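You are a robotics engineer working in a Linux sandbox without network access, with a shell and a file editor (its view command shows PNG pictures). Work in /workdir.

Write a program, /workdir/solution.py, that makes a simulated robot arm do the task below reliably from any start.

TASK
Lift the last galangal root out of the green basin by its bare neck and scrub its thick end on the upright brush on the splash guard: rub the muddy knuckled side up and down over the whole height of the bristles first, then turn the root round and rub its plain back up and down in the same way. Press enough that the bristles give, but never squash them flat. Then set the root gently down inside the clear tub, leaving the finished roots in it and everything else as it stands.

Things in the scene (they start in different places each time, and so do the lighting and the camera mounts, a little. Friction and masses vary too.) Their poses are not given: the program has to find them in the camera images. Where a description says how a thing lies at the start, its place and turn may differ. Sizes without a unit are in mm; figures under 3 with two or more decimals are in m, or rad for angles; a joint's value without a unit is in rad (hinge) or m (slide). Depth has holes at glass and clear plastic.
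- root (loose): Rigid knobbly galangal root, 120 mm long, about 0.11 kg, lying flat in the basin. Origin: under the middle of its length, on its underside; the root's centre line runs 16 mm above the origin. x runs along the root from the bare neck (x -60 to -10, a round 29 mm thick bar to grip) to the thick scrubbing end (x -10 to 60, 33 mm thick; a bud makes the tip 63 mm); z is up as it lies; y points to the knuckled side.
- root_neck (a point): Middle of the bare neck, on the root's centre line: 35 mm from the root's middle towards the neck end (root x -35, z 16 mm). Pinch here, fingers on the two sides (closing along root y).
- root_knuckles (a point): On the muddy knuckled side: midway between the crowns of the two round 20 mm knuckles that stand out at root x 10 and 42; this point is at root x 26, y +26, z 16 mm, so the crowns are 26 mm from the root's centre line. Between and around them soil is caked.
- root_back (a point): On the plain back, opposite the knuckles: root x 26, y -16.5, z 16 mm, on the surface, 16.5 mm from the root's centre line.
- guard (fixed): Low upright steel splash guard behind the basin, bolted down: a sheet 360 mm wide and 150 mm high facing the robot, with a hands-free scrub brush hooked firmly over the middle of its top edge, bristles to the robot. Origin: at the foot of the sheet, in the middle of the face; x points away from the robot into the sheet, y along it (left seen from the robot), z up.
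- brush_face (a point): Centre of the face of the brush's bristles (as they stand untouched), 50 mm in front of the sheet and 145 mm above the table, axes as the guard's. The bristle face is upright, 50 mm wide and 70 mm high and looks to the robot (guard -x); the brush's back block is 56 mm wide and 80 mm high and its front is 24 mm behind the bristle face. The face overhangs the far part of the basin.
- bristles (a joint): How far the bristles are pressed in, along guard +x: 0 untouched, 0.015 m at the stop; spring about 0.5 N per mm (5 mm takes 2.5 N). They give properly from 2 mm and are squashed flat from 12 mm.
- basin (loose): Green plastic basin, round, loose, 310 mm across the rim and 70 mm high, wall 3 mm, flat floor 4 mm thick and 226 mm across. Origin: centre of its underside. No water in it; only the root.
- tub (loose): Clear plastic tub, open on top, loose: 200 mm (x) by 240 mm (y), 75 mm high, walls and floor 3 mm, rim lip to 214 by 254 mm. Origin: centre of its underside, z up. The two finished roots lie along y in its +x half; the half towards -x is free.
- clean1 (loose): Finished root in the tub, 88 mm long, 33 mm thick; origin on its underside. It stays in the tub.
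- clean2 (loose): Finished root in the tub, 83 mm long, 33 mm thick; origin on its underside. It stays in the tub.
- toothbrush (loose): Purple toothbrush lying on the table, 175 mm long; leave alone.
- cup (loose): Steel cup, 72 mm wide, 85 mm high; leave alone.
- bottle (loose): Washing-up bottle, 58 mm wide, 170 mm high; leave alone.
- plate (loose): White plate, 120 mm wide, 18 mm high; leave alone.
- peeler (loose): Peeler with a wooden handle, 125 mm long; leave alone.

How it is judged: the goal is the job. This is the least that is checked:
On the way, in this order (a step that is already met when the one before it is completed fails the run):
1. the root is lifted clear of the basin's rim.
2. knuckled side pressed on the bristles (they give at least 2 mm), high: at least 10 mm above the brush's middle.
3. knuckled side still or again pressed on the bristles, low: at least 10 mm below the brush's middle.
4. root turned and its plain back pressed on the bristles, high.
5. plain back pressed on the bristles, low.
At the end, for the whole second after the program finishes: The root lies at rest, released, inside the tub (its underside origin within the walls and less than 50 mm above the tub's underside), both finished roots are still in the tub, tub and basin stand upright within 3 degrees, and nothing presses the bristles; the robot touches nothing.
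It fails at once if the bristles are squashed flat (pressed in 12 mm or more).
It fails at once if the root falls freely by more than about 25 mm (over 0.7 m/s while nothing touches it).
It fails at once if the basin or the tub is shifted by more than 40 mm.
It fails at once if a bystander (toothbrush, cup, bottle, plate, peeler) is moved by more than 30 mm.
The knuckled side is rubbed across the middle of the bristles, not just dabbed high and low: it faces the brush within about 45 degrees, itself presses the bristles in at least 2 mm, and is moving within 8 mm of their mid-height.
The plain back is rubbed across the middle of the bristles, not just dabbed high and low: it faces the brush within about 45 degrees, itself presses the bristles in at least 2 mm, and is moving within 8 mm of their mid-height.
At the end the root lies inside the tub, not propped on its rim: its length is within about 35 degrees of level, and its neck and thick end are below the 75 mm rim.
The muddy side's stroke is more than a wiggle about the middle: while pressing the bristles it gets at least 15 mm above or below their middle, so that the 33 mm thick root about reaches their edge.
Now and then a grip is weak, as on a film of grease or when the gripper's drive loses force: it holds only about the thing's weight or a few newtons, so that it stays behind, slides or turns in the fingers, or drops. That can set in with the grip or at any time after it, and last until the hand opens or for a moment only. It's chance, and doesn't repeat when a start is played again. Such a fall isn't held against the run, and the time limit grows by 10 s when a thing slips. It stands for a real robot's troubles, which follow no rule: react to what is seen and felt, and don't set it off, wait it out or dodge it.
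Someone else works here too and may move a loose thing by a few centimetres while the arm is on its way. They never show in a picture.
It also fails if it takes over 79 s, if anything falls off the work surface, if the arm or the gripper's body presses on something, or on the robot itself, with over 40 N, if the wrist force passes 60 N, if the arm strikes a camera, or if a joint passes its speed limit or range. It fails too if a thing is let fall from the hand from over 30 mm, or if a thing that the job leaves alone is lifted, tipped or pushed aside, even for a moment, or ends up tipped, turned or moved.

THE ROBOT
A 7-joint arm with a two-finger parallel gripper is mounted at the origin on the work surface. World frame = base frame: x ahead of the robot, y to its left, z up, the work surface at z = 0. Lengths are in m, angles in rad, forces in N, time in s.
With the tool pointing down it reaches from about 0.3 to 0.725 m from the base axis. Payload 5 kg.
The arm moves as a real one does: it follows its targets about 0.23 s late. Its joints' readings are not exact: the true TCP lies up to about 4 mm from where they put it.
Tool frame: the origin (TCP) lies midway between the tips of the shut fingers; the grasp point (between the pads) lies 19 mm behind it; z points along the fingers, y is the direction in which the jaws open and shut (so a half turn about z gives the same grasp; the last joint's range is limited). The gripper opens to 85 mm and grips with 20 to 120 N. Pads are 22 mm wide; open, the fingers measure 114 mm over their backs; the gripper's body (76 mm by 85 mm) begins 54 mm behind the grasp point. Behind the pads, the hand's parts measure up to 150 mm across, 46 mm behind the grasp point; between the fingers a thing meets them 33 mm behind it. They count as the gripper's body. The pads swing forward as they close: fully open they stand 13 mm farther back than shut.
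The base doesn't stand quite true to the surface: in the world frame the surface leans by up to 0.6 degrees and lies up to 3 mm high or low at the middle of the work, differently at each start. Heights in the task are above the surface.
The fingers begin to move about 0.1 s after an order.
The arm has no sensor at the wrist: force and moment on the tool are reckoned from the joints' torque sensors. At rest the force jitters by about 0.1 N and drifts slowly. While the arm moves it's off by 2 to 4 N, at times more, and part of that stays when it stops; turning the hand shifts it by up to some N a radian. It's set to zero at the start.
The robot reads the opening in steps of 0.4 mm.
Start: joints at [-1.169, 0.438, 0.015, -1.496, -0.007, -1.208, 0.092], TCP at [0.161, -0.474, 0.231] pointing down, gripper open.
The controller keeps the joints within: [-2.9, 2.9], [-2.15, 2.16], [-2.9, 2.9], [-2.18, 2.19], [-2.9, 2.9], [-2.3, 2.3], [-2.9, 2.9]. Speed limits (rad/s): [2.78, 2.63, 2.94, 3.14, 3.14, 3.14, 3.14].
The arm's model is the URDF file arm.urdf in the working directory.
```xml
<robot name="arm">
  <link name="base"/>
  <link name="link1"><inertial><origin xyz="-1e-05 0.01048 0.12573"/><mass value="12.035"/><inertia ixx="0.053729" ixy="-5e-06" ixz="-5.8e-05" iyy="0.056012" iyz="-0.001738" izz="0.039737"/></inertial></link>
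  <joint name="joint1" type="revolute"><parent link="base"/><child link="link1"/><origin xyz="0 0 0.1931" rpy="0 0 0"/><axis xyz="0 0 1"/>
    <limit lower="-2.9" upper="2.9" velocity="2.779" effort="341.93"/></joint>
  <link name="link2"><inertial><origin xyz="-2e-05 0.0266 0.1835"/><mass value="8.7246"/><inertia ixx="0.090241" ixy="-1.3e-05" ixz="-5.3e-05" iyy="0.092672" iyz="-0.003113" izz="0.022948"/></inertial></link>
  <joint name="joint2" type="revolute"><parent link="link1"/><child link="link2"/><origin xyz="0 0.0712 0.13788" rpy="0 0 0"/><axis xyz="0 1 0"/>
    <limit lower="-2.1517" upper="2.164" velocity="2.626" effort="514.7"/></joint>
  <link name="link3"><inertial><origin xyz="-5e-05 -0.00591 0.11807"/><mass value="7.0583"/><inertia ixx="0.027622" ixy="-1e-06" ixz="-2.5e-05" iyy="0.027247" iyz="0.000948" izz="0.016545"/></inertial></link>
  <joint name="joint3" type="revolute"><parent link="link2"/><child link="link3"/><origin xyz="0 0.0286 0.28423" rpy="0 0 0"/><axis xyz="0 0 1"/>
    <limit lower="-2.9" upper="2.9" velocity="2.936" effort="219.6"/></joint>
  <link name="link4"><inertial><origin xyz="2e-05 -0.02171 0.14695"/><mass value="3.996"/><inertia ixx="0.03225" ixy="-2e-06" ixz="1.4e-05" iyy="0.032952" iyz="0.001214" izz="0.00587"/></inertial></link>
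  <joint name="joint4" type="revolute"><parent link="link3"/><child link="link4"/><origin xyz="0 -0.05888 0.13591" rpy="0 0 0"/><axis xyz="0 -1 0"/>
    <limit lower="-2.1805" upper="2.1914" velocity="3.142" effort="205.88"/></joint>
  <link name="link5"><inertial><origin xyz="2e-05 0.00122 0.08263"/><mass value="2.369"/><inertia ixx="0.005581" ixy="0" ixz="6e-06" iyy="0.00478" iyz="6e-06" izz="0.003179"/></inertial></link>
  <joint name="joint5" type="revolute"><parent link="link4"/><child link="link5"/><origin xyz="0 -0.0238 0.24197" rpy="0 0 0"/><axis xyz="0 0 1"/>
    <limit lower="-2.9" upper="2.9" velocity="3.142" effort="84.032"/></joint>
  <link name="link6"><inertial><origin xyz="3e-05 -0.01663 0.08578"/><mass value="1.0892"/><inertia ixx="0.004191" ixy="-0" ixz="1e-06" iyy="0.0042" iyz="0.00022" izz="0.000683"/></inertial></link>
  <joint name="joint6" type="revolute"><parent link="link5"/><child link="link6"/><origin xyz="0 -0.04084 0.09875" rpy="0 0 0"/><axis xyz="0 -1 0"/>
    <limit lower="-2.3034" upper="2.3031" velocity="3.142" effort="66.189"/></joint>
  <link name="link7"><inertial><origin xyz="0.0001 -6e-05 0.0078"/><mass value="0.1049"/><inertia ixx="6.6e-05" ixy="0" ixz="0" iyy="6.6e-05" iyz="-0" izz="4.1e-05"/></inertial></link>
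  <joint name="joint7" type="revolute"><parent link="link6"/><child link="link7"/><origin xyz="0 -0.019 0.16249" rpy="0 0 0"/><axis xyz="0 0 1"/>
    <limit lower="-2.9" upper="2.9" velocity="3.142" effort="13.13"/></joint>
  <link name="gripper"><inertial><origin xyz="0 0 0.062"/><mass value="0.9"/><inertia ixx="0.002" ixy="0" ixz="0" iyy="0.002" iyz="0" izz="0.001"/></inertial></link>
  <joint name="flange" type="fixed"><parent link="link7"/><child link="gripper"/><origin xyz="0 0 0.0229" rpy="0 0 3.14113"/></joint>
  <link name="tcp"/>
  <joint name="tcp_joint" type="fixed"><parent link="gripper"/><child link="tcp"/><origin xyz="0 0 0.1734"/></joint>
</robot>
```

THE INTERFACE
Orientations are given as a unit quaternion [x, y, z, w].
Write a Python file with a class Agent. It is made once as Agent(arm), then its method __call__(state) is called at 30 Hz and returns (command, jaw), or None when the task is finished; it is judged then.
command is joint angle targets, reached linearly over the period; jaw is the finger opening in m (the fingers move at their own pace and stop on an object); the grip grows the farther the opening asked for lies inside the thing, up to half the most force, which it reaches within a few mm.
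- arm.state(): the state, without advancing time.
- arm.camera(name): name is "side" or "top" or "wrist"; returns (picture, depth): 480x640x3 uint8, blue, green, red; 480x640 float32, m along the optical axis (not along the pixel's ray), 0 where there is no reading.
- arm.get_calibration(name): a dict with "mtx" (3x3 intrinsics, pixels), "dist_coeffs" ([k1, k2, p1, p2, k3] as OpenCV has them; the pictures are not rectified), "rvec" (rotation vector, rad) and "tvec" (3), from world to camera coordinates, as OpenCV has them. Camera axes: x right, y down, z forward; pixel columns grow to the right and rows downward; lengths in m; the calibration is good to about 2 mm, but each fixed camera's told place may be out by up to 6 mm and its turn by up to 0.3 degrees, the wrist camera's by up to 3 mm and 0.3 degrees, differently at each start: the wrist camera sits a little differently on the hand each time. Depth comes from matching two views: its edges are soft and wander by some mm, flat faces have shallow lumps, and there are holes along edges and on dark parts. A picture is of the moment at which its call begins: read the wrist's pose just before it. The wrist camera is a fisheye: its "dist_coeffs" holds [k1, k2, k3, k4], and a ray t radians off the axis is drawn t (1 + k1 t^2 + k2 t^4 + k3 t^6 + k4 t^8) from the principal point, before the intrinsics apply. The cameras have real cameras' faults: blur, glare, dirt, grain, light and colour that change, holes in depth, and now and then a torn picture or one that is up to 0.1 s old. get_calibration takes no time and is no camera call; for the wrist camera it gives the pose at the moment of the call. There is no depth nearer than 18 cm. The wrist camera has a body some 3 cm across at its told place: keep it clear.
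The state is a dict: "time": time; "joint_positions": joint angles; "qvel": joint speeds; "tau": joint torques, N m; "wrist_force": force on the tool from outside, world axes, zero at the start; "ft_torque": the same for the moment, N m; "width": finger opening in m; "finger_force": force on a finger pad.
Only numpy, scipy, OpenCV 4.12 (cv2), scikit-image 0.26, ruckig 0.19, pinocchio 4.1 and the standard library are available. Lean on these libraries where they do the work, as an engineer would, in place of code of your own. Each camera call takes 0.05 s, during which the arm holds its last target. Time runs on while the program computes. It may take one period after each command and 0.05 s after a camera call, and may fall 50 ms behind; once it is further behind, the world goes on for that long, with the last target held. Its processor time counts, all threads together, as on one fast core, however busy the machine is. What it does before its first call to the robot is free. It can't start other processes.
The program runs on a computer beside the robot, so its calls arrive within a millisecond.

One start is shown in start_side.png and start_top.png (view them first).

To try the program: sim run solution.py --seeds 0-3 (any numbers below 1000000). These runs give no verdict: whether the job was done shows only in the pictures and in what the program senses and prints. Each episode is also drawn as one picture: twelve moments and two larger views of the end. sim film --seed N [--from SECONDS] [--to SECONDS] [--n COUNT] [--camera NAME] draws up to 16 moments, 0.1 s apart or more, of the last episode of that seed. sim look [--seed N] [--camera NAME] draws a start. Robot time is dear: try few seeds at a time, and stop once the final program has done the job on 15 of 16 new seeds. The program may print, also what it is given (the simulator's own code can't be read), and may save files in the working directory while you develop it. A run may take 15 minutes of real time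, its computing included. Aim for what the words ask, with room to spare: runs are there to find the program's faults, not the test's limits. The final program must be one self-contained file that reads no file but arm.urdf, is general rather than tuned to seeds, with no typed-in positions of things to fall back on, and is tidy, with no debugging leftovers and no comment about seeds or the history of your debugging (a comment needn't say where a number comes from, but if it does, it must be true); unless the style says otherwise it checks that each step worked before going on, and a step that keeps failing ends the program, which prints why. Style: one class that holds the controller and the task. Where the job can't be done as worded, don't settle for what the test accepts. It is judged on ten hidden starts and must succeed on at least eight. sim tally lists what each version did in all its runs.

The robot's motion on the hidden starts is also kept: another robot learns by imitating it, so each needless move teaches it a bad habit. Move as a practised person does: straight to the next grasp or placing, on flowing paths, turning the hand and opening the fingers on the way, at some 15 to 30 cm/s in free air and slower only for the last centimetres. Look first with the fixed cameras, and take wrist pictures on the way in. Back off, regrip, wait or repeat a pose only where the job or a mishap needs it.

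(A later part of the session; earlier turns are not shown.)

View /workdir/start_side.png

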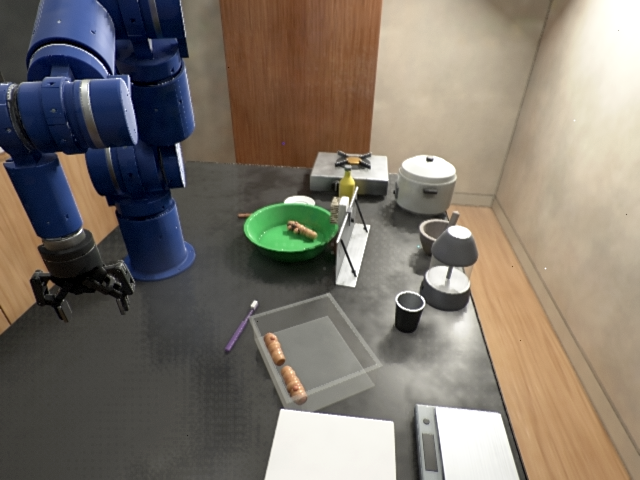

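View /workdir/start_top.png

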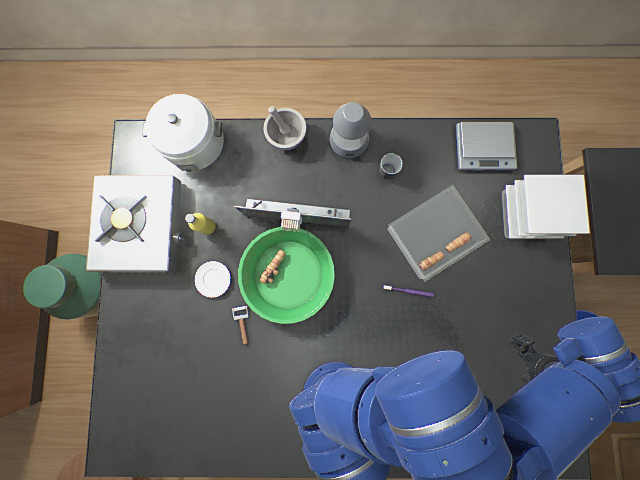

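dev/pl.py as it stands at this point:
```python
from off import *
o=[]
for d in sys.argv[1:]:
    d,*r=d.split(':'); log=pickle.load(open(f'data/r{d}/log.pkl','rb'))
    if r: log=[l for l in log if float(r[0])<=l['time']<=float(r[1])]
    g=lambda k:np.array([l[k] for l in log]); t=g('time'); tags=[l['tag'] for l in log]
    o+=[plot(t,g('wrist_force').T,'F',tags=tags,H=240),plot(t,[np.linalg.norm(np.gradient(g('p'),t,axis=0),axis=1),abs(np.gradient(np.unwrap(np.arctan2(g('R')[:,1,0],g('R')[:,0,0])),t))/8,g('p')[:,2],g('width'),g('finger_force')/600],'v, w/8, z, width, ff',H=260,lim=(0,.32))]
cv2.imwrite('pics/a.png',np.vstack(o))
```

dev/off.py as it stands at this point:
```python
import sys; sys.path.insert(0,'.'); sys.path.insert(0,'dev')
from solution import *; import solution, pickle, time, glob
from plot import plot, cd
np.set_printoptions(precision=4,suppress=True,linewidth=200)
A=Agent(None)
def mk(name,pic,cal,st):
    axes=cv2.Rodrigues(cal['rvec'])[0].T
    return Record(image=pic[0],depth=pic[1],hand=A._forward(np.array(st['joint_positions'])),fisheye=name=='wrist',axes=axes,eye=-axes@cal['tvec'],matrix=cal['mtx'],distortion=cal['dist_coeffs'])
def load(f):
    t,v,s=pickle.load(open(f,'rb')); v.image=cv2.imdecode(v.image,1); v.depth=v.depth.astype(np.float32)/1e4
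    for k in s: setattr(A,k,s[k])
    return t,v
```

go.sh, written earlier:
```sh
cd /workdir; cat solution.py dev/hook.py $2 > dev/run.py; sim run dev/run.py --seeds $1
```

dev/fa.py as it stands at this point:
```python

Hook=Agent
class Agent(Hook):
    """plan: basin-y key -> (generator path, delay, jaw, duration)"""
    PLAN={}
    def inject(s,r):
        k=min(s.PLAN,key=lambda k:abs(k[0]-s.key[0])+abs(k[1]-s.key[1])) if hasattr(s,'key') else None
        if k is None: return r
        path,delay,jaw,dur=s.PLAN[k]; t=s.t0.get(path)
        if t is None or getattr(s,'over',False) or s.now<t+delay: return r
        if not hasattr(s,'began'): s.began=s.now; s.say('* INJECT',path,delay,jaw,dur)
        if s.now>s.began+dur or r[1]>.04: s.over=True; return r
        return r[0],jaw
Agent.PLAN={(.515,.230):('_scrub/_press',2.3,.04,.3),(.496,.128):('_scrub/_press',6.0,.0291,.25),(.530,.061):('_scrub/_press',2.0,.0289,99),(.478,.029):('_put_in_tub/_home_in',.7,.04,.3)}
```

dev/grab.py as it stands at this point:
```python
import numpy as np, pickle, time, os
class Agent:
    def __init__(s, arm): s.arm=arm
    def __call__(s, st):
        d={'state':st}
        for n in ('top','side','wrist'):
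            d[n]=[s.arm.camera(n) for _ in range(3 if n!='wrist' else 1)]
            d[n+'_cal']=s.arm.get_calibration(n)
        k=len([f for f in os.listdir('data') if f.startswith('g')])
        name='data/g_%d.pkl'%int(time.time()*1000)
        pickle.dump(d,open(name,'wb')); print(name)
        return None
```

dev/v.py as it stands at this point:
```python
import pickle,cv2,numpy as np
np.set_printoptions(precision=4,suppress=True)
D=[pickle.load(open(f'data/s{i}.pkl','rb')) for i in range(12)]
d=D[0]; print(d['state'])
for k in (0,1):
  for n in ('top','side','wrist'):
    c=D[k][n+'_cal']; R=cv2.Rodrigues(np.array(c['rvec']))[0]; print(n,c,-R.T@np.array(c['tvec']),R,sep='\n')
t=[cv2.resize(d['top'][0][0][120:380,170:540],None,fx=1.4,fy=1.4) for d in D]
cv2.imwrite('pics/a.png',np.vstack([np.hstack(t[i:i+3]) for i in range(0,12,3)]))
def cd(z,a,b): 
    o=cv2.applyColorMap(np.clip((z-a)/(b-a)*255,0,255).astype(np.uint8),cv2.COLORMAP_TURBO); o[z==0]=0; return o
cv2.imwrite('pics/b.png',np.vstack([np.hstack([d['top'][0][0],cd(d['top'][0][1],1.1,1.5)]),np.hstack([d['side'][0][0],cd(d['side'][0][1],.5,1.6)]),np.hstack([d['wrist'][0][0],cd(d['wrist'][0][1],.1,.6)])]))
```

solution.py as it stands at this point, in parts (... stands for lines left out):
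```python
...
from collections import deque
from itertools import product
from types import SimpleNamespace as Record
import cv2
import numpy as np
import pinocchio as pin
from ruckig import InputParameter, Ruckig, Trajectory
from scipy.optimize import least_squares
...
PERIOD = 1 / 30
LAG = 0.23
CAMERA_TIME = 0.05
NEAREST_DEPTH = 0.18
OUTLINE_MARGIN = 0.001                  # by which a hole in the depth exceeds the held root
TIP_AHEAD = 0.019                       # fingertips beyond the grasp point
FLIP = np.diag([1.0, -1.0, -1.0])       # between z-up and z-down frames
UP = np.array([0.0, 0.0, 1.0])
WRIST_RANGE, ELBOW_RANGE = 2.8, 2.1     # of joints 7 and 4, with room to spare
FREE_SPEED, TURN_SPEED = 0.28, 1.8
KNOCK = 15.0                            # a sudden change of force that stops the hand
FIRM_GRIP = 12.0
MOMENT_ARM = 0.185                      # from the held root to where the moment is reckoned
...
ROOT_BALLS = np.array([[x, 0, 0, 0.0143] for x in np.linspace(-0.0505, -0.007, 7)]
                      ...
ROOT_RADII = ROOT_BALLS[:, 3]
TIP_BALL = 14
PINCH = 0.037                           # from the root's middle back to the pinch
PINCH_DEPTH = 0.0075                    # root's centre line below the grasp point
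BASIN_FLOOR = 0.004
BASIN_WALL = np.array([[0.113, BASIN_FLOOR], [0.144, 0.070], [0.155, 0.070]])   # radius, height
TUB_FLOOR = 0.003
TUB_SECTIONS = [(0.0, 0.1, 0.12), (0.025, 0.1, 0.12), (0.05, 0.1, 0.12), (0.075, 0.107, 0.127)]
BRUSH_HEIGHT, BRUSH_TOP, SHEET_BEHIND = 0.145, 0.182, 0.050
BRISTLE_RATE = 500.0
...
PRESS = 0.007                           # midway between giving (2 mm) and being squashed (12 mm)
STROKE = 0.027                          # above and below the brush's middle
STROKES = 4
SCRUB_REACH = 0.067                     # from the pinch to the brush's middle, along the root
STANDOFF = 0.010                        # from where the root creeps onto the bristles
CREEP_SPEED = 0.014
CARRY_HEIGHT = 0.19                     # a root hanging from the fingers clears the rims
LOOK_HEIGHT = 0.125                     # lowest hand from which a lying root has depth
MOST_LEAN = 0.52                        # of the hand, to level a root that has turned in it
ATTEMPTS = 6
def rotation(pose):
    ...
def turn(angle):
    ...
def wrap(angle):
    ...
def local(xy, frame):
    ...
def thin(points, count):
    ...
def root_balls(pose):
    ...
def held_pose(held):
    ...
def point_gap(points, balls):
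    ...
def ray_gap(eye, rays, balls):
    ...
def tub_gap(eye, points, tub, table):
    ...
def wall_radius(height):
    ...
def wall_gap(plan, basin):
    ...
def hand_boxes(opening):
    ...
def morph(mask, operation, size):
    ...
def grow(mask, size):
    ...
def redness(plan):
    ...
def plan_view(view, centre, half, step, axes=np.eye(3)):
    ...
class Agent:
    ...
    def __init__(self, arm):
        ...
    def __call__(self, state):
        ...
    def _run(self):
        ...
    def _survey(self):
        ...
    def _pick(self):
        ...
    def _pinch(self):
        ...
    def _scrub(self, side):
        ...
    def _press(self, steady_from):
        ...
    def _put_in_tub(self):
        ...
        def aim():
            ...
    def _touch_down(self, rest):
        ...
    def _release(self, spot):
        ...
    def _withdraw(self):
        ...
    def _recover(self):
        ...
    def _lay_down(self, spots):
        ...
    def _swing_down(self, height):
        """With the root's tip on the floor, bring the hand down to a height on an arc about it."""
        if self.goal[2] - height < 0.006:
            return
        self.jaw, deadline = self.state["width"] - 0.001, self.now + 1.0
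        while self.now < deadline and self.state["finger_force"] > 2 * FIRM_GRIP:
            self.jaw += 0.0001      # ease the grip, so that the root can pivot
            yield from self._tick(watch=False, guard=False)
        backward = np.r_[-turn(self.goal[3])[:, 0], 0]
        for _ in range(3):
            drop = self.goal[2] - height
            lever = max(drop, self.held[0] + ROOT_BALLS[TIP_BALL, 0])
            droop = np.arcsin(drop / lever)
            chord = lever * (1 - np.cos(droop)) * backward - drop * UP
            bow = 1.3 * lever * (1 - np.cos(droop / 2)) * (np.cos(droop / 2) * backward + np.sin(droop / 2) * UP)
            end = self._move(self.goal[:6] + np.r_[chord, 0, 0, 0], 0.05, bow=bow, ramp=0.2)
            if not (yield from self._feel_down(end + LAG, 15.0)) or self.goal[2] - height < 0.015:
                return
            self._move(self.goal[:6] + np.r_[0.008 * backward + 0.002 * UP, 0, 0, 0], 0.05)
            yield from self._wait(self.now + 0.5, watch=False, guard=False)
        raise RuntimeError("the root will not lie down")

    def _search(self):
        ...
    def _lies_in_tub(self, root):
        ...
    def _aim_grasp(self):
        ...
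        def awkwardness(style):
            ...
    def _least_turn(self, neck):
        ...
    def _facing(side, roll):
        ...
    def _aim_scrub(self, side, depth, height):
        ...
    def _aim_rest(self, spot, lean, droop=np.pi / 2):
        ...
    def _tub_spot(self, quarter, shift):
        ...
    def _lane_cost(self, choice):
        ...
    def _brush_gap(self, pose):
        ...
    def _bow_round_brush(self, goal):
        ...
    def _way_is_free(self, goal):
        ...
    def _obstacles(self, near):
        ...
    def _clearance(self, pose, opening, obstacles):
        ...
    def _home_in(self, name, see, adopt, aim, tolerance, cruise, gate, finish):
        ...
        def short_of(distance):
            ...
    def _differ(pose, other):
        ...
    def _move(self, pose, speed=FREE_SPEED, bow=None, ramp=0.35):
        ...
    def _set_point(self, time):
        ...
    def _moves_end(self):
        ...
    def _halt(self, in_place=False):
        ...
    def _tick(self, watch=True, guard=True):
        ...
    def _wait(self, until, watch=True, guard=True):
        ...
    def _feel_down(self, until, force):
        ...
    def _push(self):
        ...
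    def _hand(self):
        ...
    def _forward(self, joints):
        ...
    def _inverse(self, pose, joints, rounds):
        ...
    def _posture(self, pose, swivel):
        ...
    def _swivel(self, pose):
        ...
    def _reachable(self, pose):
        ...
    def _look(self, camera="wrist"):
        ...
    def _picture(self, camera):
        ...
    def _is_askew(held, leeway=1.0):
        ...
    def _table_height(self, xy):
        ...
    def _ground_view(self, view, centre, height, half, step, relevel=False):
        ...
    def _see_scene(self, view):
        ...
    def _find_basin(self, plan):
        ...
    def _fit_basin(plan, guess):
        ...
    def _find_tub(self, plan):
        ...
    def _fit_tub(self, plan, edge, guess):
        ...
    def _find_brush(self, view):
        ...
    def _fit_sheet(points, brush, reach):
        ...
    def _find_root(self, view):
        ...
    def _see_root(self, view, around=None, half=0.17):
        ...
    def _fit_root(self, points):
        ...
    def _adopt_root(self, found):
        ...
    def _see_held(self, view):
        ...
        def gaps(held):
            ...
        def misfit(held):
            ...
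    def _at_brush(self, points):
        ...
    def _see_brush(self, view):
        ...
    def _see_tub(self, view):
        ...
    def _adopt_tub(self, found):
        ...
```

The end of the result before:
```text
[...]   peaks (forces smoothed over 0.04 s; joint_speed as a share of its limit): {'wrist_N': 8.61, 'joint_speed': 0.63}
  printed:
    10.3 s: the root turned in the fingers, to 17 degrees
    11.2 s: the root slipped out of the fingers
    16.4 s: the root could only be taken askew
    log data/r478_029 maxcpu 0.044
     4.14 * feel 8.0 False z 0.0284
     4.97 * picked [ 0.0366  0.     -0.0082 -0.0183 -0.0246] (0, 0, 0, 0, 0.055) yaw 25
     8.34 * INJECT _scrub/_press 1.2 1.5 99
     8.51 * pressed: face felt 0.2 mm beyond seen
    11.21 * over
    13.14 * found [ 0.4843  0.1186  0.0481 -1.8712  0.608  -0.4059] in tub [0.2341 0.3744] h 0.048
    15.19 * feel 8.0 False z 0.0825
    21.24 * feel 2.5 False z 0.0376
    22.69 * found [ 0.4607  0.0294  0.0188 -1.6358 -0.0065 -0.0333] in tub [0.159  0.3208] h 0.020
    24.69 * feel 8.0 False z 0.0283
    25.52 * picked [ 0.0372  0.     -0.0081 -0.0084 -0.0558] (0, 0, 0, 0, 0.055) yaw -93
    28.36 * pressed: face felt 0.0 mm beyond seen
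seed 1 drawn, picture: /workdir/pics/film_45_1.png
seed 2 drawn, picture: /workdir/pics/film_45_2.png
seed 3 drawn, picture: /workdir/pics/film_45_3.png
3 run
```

```bash
cd /workdir; python dev/pl.py 496_128:5:20 478_029:10:26 530_061:5:13; sed -i 's/chord, 0, 0, 0\], 0.05, bow/chord, 0, 0, 0], 0.08, bow/' solution.py; cp dev/f2.py dev/fc.py; cat >> dev/fc.py <<'E'
P='_put_in_tub/_home_in'
Agent.STOP=False
Agent.PLAN={(.502,.225):(P,-0.,1.4,0.5),(.477,.230):(P,1.15,-1,99),(.493,.184):(P,1.3,2.2,99),(.481,.048):(P,0.6,1.4,99)}
E
sh dev/go.sh 7-9 dev/fc.py | grep -v "depth\|pressed"; sh dev/go.sh 4 dev/fc.py | grep -v "depth\|pressed"
```

View /workdir/pics/a.png

```text
seed 7: ran (30.39 s, 0.21 s of it while the program computed)
  peaks (forces smoothed over 0.04 s; joint_speed as a share of its limit): {'wrist_N': 9.18, 'joint_speed': 0.68}
  printed:
    21.6 s: the root slipped out of the fingers
    29.1 s: the root is scrubbed and lies in the tub
    log data/r477_230 maxcpu 0.033
     4.99 * feel 8.0 False z 0.0292
     5.83 * picked [ 0.0371  0.     -0.0082 -0.0039 -0.0821] (0, 0, 0, 0, 0.055) yaw -116
    21.18 * INJECT _put_in_tub/_home_in 1.15 -1 99
    21.56 * over
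    22.01 * found [ 0.5527 -0.1089  0.0165 -0.7554  0.0089  3.0501] in tub [-0.1743 -0.1046] h 0.015
    23.99 * feel 8.0 False z 0.0259
    24.82 * picked [ 0.0364  0.     -0.0083  0.0196  3.096 ] (0, 0, 0, 0, 0.055) yaw -44
    27.84 * feel 4.0 False z 0.0279
    29.09 * found [ 0.5297 -0.2963  0.018  -0.7657  0.0149  3.0938] in tub [-0.0186  0.0079] h 0.018
seed 8: ran (25.85 s, 0.2 s of it while the program computed)
  peaks (forces smoothed over 0.04 s; joint_speed as a share of its limit): {'wrist_N': 6.0, 'joint_speed': 0.67}
  printed:
    23.4 s: the root slipped out of the fingers
    24.6 s: the root is scrubbed and lies in the tub
    log data/r493_184 maxcpu 0.027
     4.52 * feel 8.0 False z 0.0294
     5.35 * picked [ 0.037   0.     -0.0082 -0.0096 -0.0279] (0, 0, 0, 0, 0.055) yaw 135
    22.60 * INJECT _put_in_tub/_home_in 1.3 2.2 99
    23.42 * over
    24.55 * found [ 0.5326 -0.3971  0.0203  1.4174 -0.0072  0.0126] in tub [-0.0477 -0.0579] h 0.019
seed 9: ran (35.51 s, 0.26 s of it while the program computed)
  peaks (forces smoothed over 0.04 s; joint_speed as a share of its limit): {'wrist_N': 7.78, 'joint_speed': 0.66}
  printed:
    23.0 s: the root slipped out of the fingers
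    26.7 s: the root could only be taken askew
    34.2 s: the root is scrubbed and lies in the tub
    log data/r481_048 maxcpu 0.063
     4.38 * feel 8.0 False z 0.0293
     5.21 * picked [ 0.0369  0.     -0.0082 -0.0087 -0.0114] (0, 0, 0, 0, 0.055) yaw 120
    21.73 * INJECT _put_in_tub/_home_in 0.6 1.4 99
    22.96 * over
    23.44 * found [ 0.5365 -0.4399  0.0537  1.3102  0.7153 -0.0358] in tub [-0.0188  0.0684] h 0.050
    25.49 * feel 8.0 False z 0.0834
    32.66 * feel 2.5 False z 0.0277
    34.21 * found [ 0.5537 -0.356   0.0215  1.4139 -0.0039 -0.0074] in tub [-0.0197 -0.0177] h 0.019
seed 7 drawn, picture: /workdir/pics/film_48_7.png
seed 8 drawn, picture: /workdir/pics/film_48_8.png
seed 9 drawn, picture: /workdir/pics/film_48_9.png
3 run
seed 4: ran (35.36 s, 0.21 s of it while the program computed)
  peaks (forces smoothed over 0.04 s; joint_speed as a share of its limit): {'wrist_N': 7.48, 'joint_speed': 0.68}
  printed:
    21.8 s: the root turned in the fingers, to 93 degrees
    22.0 s: the root slipped out of the fingers
    26.0 s: the root could only be taken askew
    34.1 s: the root is scrubbed and lies in the tub
    log data/r502_225 maxcpu 0.045
     4.79 * feel 8.0 False z 0.0293
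     5.62 * picked [ 0.0368  0.     -0.0083 -0.0016 -0.0595] (0, 0, 0, 0, 0.055) yaw 44
    20.81 * INJECT _put_in_tub/_home_in -0.0 1.4 0.5
    21.81 * over
    22.49 * found [ 0.5735 -0.1013  0.0173  1.4647 -0.0013 -0.0289] in tub [ 0.1634 -0.0147] h 0.016
    24.54 * feel 8.0 False z 0.0284
    32.51 * feel 2.5 False z 0.0320
    34.06 * found [ 0.6441 -0.2686  0.02    0.4409  0.0003 -0.0652] in tub [-0.0181  0.0047] h 0.019
seed 4 drawn, picture: /workdir/pics/film_49_4.png
1 run
```

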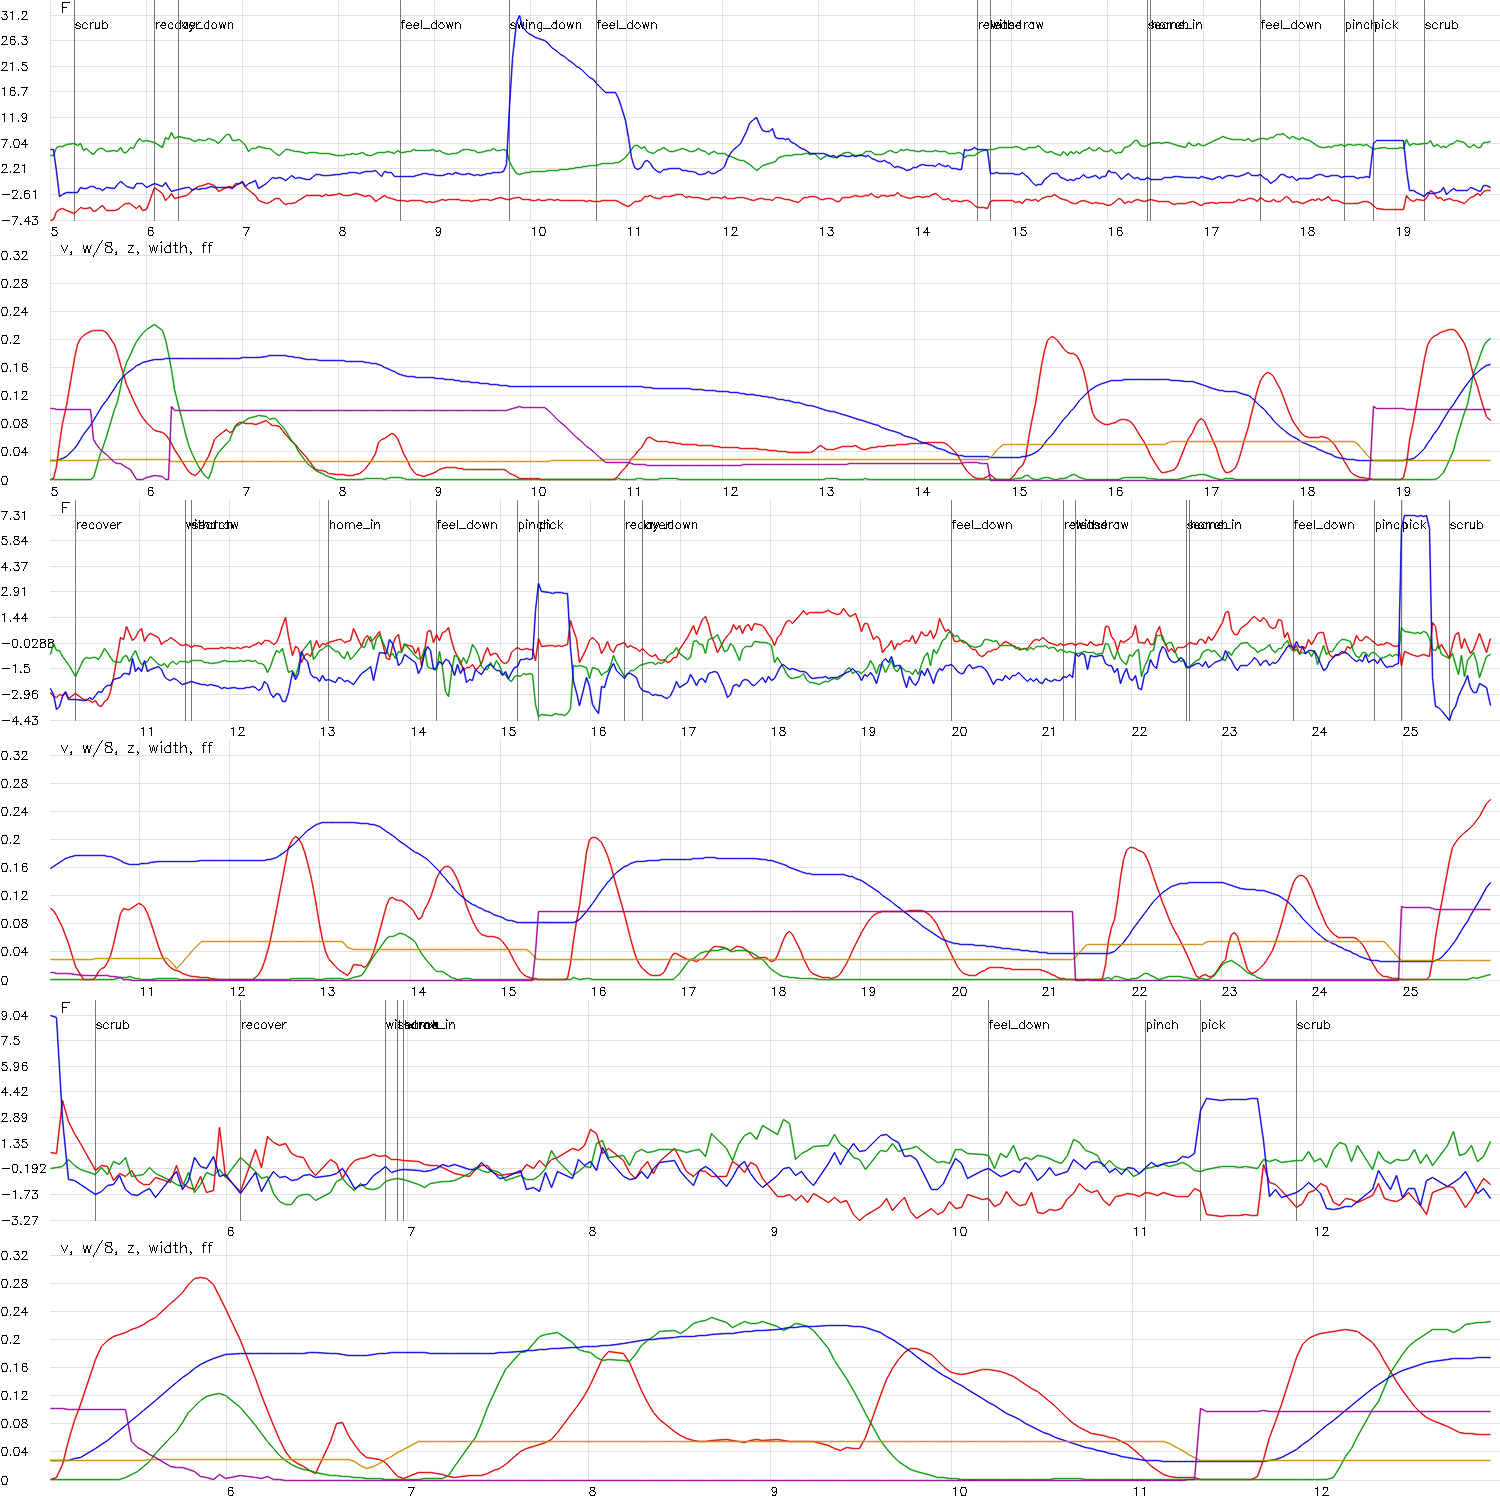

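```bash
cd /workdir; cat > dev/mv.py <<'E'
from off import *
import re,os
for d in sorted(glob.glob('data/r[0-9]*'),key=lambda d:os.path.getmtime(d+'/ev.txt'))[-int(sys.argv[1]):]:
    L=open(d+'/ev.txt').read().split('\n'); arr=lambda l:[np.array(x.split(),float) for x in re.findall(r'\[([^\]]*)\]',l)]
    b,r,g,t=arr([l for l in L if 'scene True' in l][0]); k=[i for i,l in enumerate(L) if 'picked' in l][0]
    R=[arr(l) for l in L[:k] if ' root z' in l and re.search(r'z=\S+ \[',l)]; T=[arr(l)[0] for l in L if ' tub z' in l and '[' in l]
    print(d,len(R),'root',((R[-1][0][:2]-r[:2])*1e3).round(),'basin',((R[-1][-1]-b)*1e3).round(),'tub',len(T),((T[-1][:2]-t[:2])*1e3).round() if T else '', 'None:',sum(' root z' in l and 'None None' in l for l in L))
E
python dev/mv.py 30; cat > dev/grab.py <<'E'
import numpy as np, pickle, time, os
class Agent:
    def __init__(s, arm): s.arm=arm
    def __call__(s, st):
        d={'state':st,'top':[s.arm.camera('top')],'top_cal':s.arm.get_calibration('top')}
        name='data/g_%d.pkl'%int(abs(d['top_cal']['tvec'].sum())*1e6); pickle.dump(d,open(name,'wb')); print(name)
E
sim run dev/grab.py --seeds 100-135 | grep -c pkl; cat > dev/t17.py <<'E'
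from off import *
o=[]
for f in sorted(glob.glob('data/g_*')):
    d=pickle.load(open(f,'rb')); v=mk('top',d['top'][0],d['top_cal'],d['state']); ok=A._see_scene(v)
    if not ok: print(f,'FAILED',A.basin,A.tub,A.brush,A.root); cv2.imwrite('pics/b.png',np.hstack([v.image,cd(v.depth,1.1,1.5)])); continue
    im=cv2.resize(v.image,None,fx=2,fy=2)
    def draw(P,c):
        P=np.array(P,float); P[:,2]+=A._table_height(P[:,:2]); u=cv2.projectPoints(P,d['top_cal']['rvec'],d['top_cal']['tvec'],v.matrix,v.distortion)[0]; cv2.polylines(im,[(u*2+.5).astype(np.int32)],False,c,1,cv2.LINE_AA)
    fr=lambda F,pts,z:[[*(F[:2]+turn(F[2])@p),z] for p in pts]
    draw(fr(A.tub,[[.107,.127],[-.107,.127],[-.107,-.127],[.107,-.127]],.075),(0,0,255)); draw(fr(A.brush,[[.05,-.025],[0,-.025],[0,.025],[.05,.025]],.18),(255,0,0)); draw(fr(A.brush,[[.05,-.18],[.05,.18]],.15),(255,0,0))
    draw(fr(A.root[[0,1,3]],[[-.06,0],[.06,0],[.04,.03]],.02),(255,0,255))
    print(f,np.linalg.norm(A.basin).round(3),np.linalg.norm(A.tub[:2]).round(3),A.brush,(-local(A.basin,A.brush)[0]).round(3))
    o.append(cv2.resize(im[290:700,400:1020],None,fx=.62,fy=.62,interpolation=cv2.INTER_AREA))
while len(o)<36: o.append(o[0]*0)
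cv2.imwrite('pics/a.png',np.vstack([np.hstack(o[i:i+4]) for i in range(0,20,4)]));cv2.imwrite('pics/c.png',np.vstack([np.hstack(o[i:i+4]) for i in range(20,36,4)]))
E
python dev/t17.py
```

View /workdir/pics/a.png

View /workdir/pics/c.png

```text
data/r506_122 4 root [ 3. -3.] basin [ 5. -3.] tub 3 [ 6. -4.] None: 0
data/r439_066 4 root [ 0. -2.] basin [-1. -2.] tub 3 [-2.  3.] None: 0
data/r500_134 3 root [ 3. -1.] basin [ 4. -1.] tub 3 [10. -2.] None: 1
data/r445_140 4 root [ 0. -8.] basin [ 2. -7.] tub 3 [2. 1.] None: 0
data/r459_024 3 root [ 5. -7.] basin [ 4. -7.] tub 3 [ 6. -9.] None: 1
data/r393_303 5 root [-5. -5.] basin [-3. -5.] tub 3 [ 4. -0.] None: 0
data/r469_215 4 root [ -4. -11.] basin [-4. -8.] tub 3 [ -2. -10.] None: 0
data/r515_230 4 root [-6. -2.] basin [-5. -3.] tub 4 [-6.  3.] None: 0
data/r500_021 4 root [-2.  0.] basin [ 0. -2.] tub 0  None: 0
data/r530_061 4 root [-9. -3.] basin [-9. -4.] tub 0  None: 0
data/r496_128 4 root [  3. -14.] basin [  5. -12.] tub 0  None: 0
data/r478_029 4 root [-1.  0.] basin [-1.  1.] tub 0  None: 0
data/r493_184 4 root [ 1. -1.] basin [ 1. -0.] tub 2 [4. 5.] None: 0
data/r477_230 4 root [ 0. -3.] basin [ 1. -1.] tub 3 [5. 3.] None: 0
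data/r481_048 5 root [-7. -2.] basin [-6. -2.] tub 3 [-2. -4.] None: 0
data/r502_225 4 root [ 6. -3.] basin [ 5. -3.] tub 2 [ 4. -3.] None: 0
36
data/g_1695279.pkl 0.49 0.688 [ 0.5487  0.2622 -0.0381] 0.136
data/g_1704419.pkl 0.508 0.585 [0.6406 0.0677 0.0541] 0.136
data/g_1711295.pkl 0.448 0.603 [0.5748 0.1075 0.0215] 0.141
data/g_1714433.pkl 0.509 0.644 [0.6352 0.1587 0.0683] 0.147
data/g_1715897.pkl 0.469 0.63 [ 0.5658  0.1732 -0.0944] 0.139
data/g_1716776.pkl 0.509 0.54 [ 0.5956  0.2135 -0.1135] 0.143
data/g_1720525.pkl 0.48 0.531 [0.5539 0.2417 0.0897] 0.131
data/g_1724515.pkl 0.52 0.661 [0.6496 0.1115 0.0591] 0.139
data/g_1725995.pkl 0.489 0.569 [ 0.6172  0.1149 -0.0323] 0.141
data/g_1729925.pkl 0.444 0.677 [0.5778 0.0865 0.0655] 0.142
data/g_1730913.pkl 0.502 0.567 [0.5676 0.2705 0.0945] 0.138
data/g_1732868.pkl 0.457 0.582 [ 0.5723  0.132  -0.0887] 0.145
data/g_1735563.pkl 0.496 0.57 [ 0.5653  0.2145 -0.1039] 0.129
data/g_1736980.pkl 0.472 0.581 [0.5853 0.187  0.1231] 0.144
data/g_1740070.pkl 0.464 0.606 [0.6015 0.0649 0.1037] 0.141
data/g_1740965.pkl 0.531 0.542 [0.645  0.1651 0.0016] 0.139
data/g_1741466.pkl 0.467 0.538 [0.5991 0.0587 0.021 ] 0.136
data/g_1742827.pkl 0.458 0.57 [ 0.5409  0.2075 -0.0764] 0.143
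data/g_1743731.pkl 0.499 0.657 [0.6319 0.0645 0.0419] 0.136
data/g_1743963.pkl 0.513 0.45 [0.6477 0.0783 0.01  ] 0.142
data/g_1745939.pkl 0.438 0.652 [0.5199 0.2442 0.1114] 0.144
data/g_1746302.pkl 0.502 0.576 [ 0.6028  0.1938 -0.0241] 0.144
data/g_1750746.pkl 0.541 0.521 [ 0.6659  0.0991 -0.0833] 0.134
data/g_1751948.pkl 0.529 0.55 [ 0.6635  0.0221 -0.0192] 0.135
data/g_1758119.pkl 0.51 0.617 [ 0.6506  0.0272 -0.0824] 0.143
data/g_1759685.pkl 0.521 0.649 [ 0.6379  0.1158 -0.0131] 0.128
data/g_1760070.pkl 0.461 0.503 [ 0.555   0.1715 -0.0844] 0.134
data/g_1761285.pkl 0.526 0.542 [ 0.6039  0.2285 -0.0471] 0.136
data/g_1761298.pkl 0.488 0.523 [0.6126 0.0948 0.0952] 0.132
data/g_1762958.pkl 0.481 0.535 [ 0.6054  0.1065 -0.0506] 0.137
data/g_1763017.pkl 0.48 0.606 [0.6133 0.0023 0.0314] 0.134
data/g_1763621.pkl 0.452 0.557 [ 0.5794  0.0963 -0.0687] 0.137
data/g_1770809.pkl 0.45 0.695 [0.5668 0.1241 0.0536] 0.135
data/g_1783601.pkl 0.502 0.55 [0.6012 0.1889 0.0165] 0.139
data/g_1790486.pkl 0.479 0.557 [0.5882 0.1503 0.0958] 0.131
data/g_1798027.pkl 0.542 0.498 [0.6723 0.0879 0.007 ] 0.136
```

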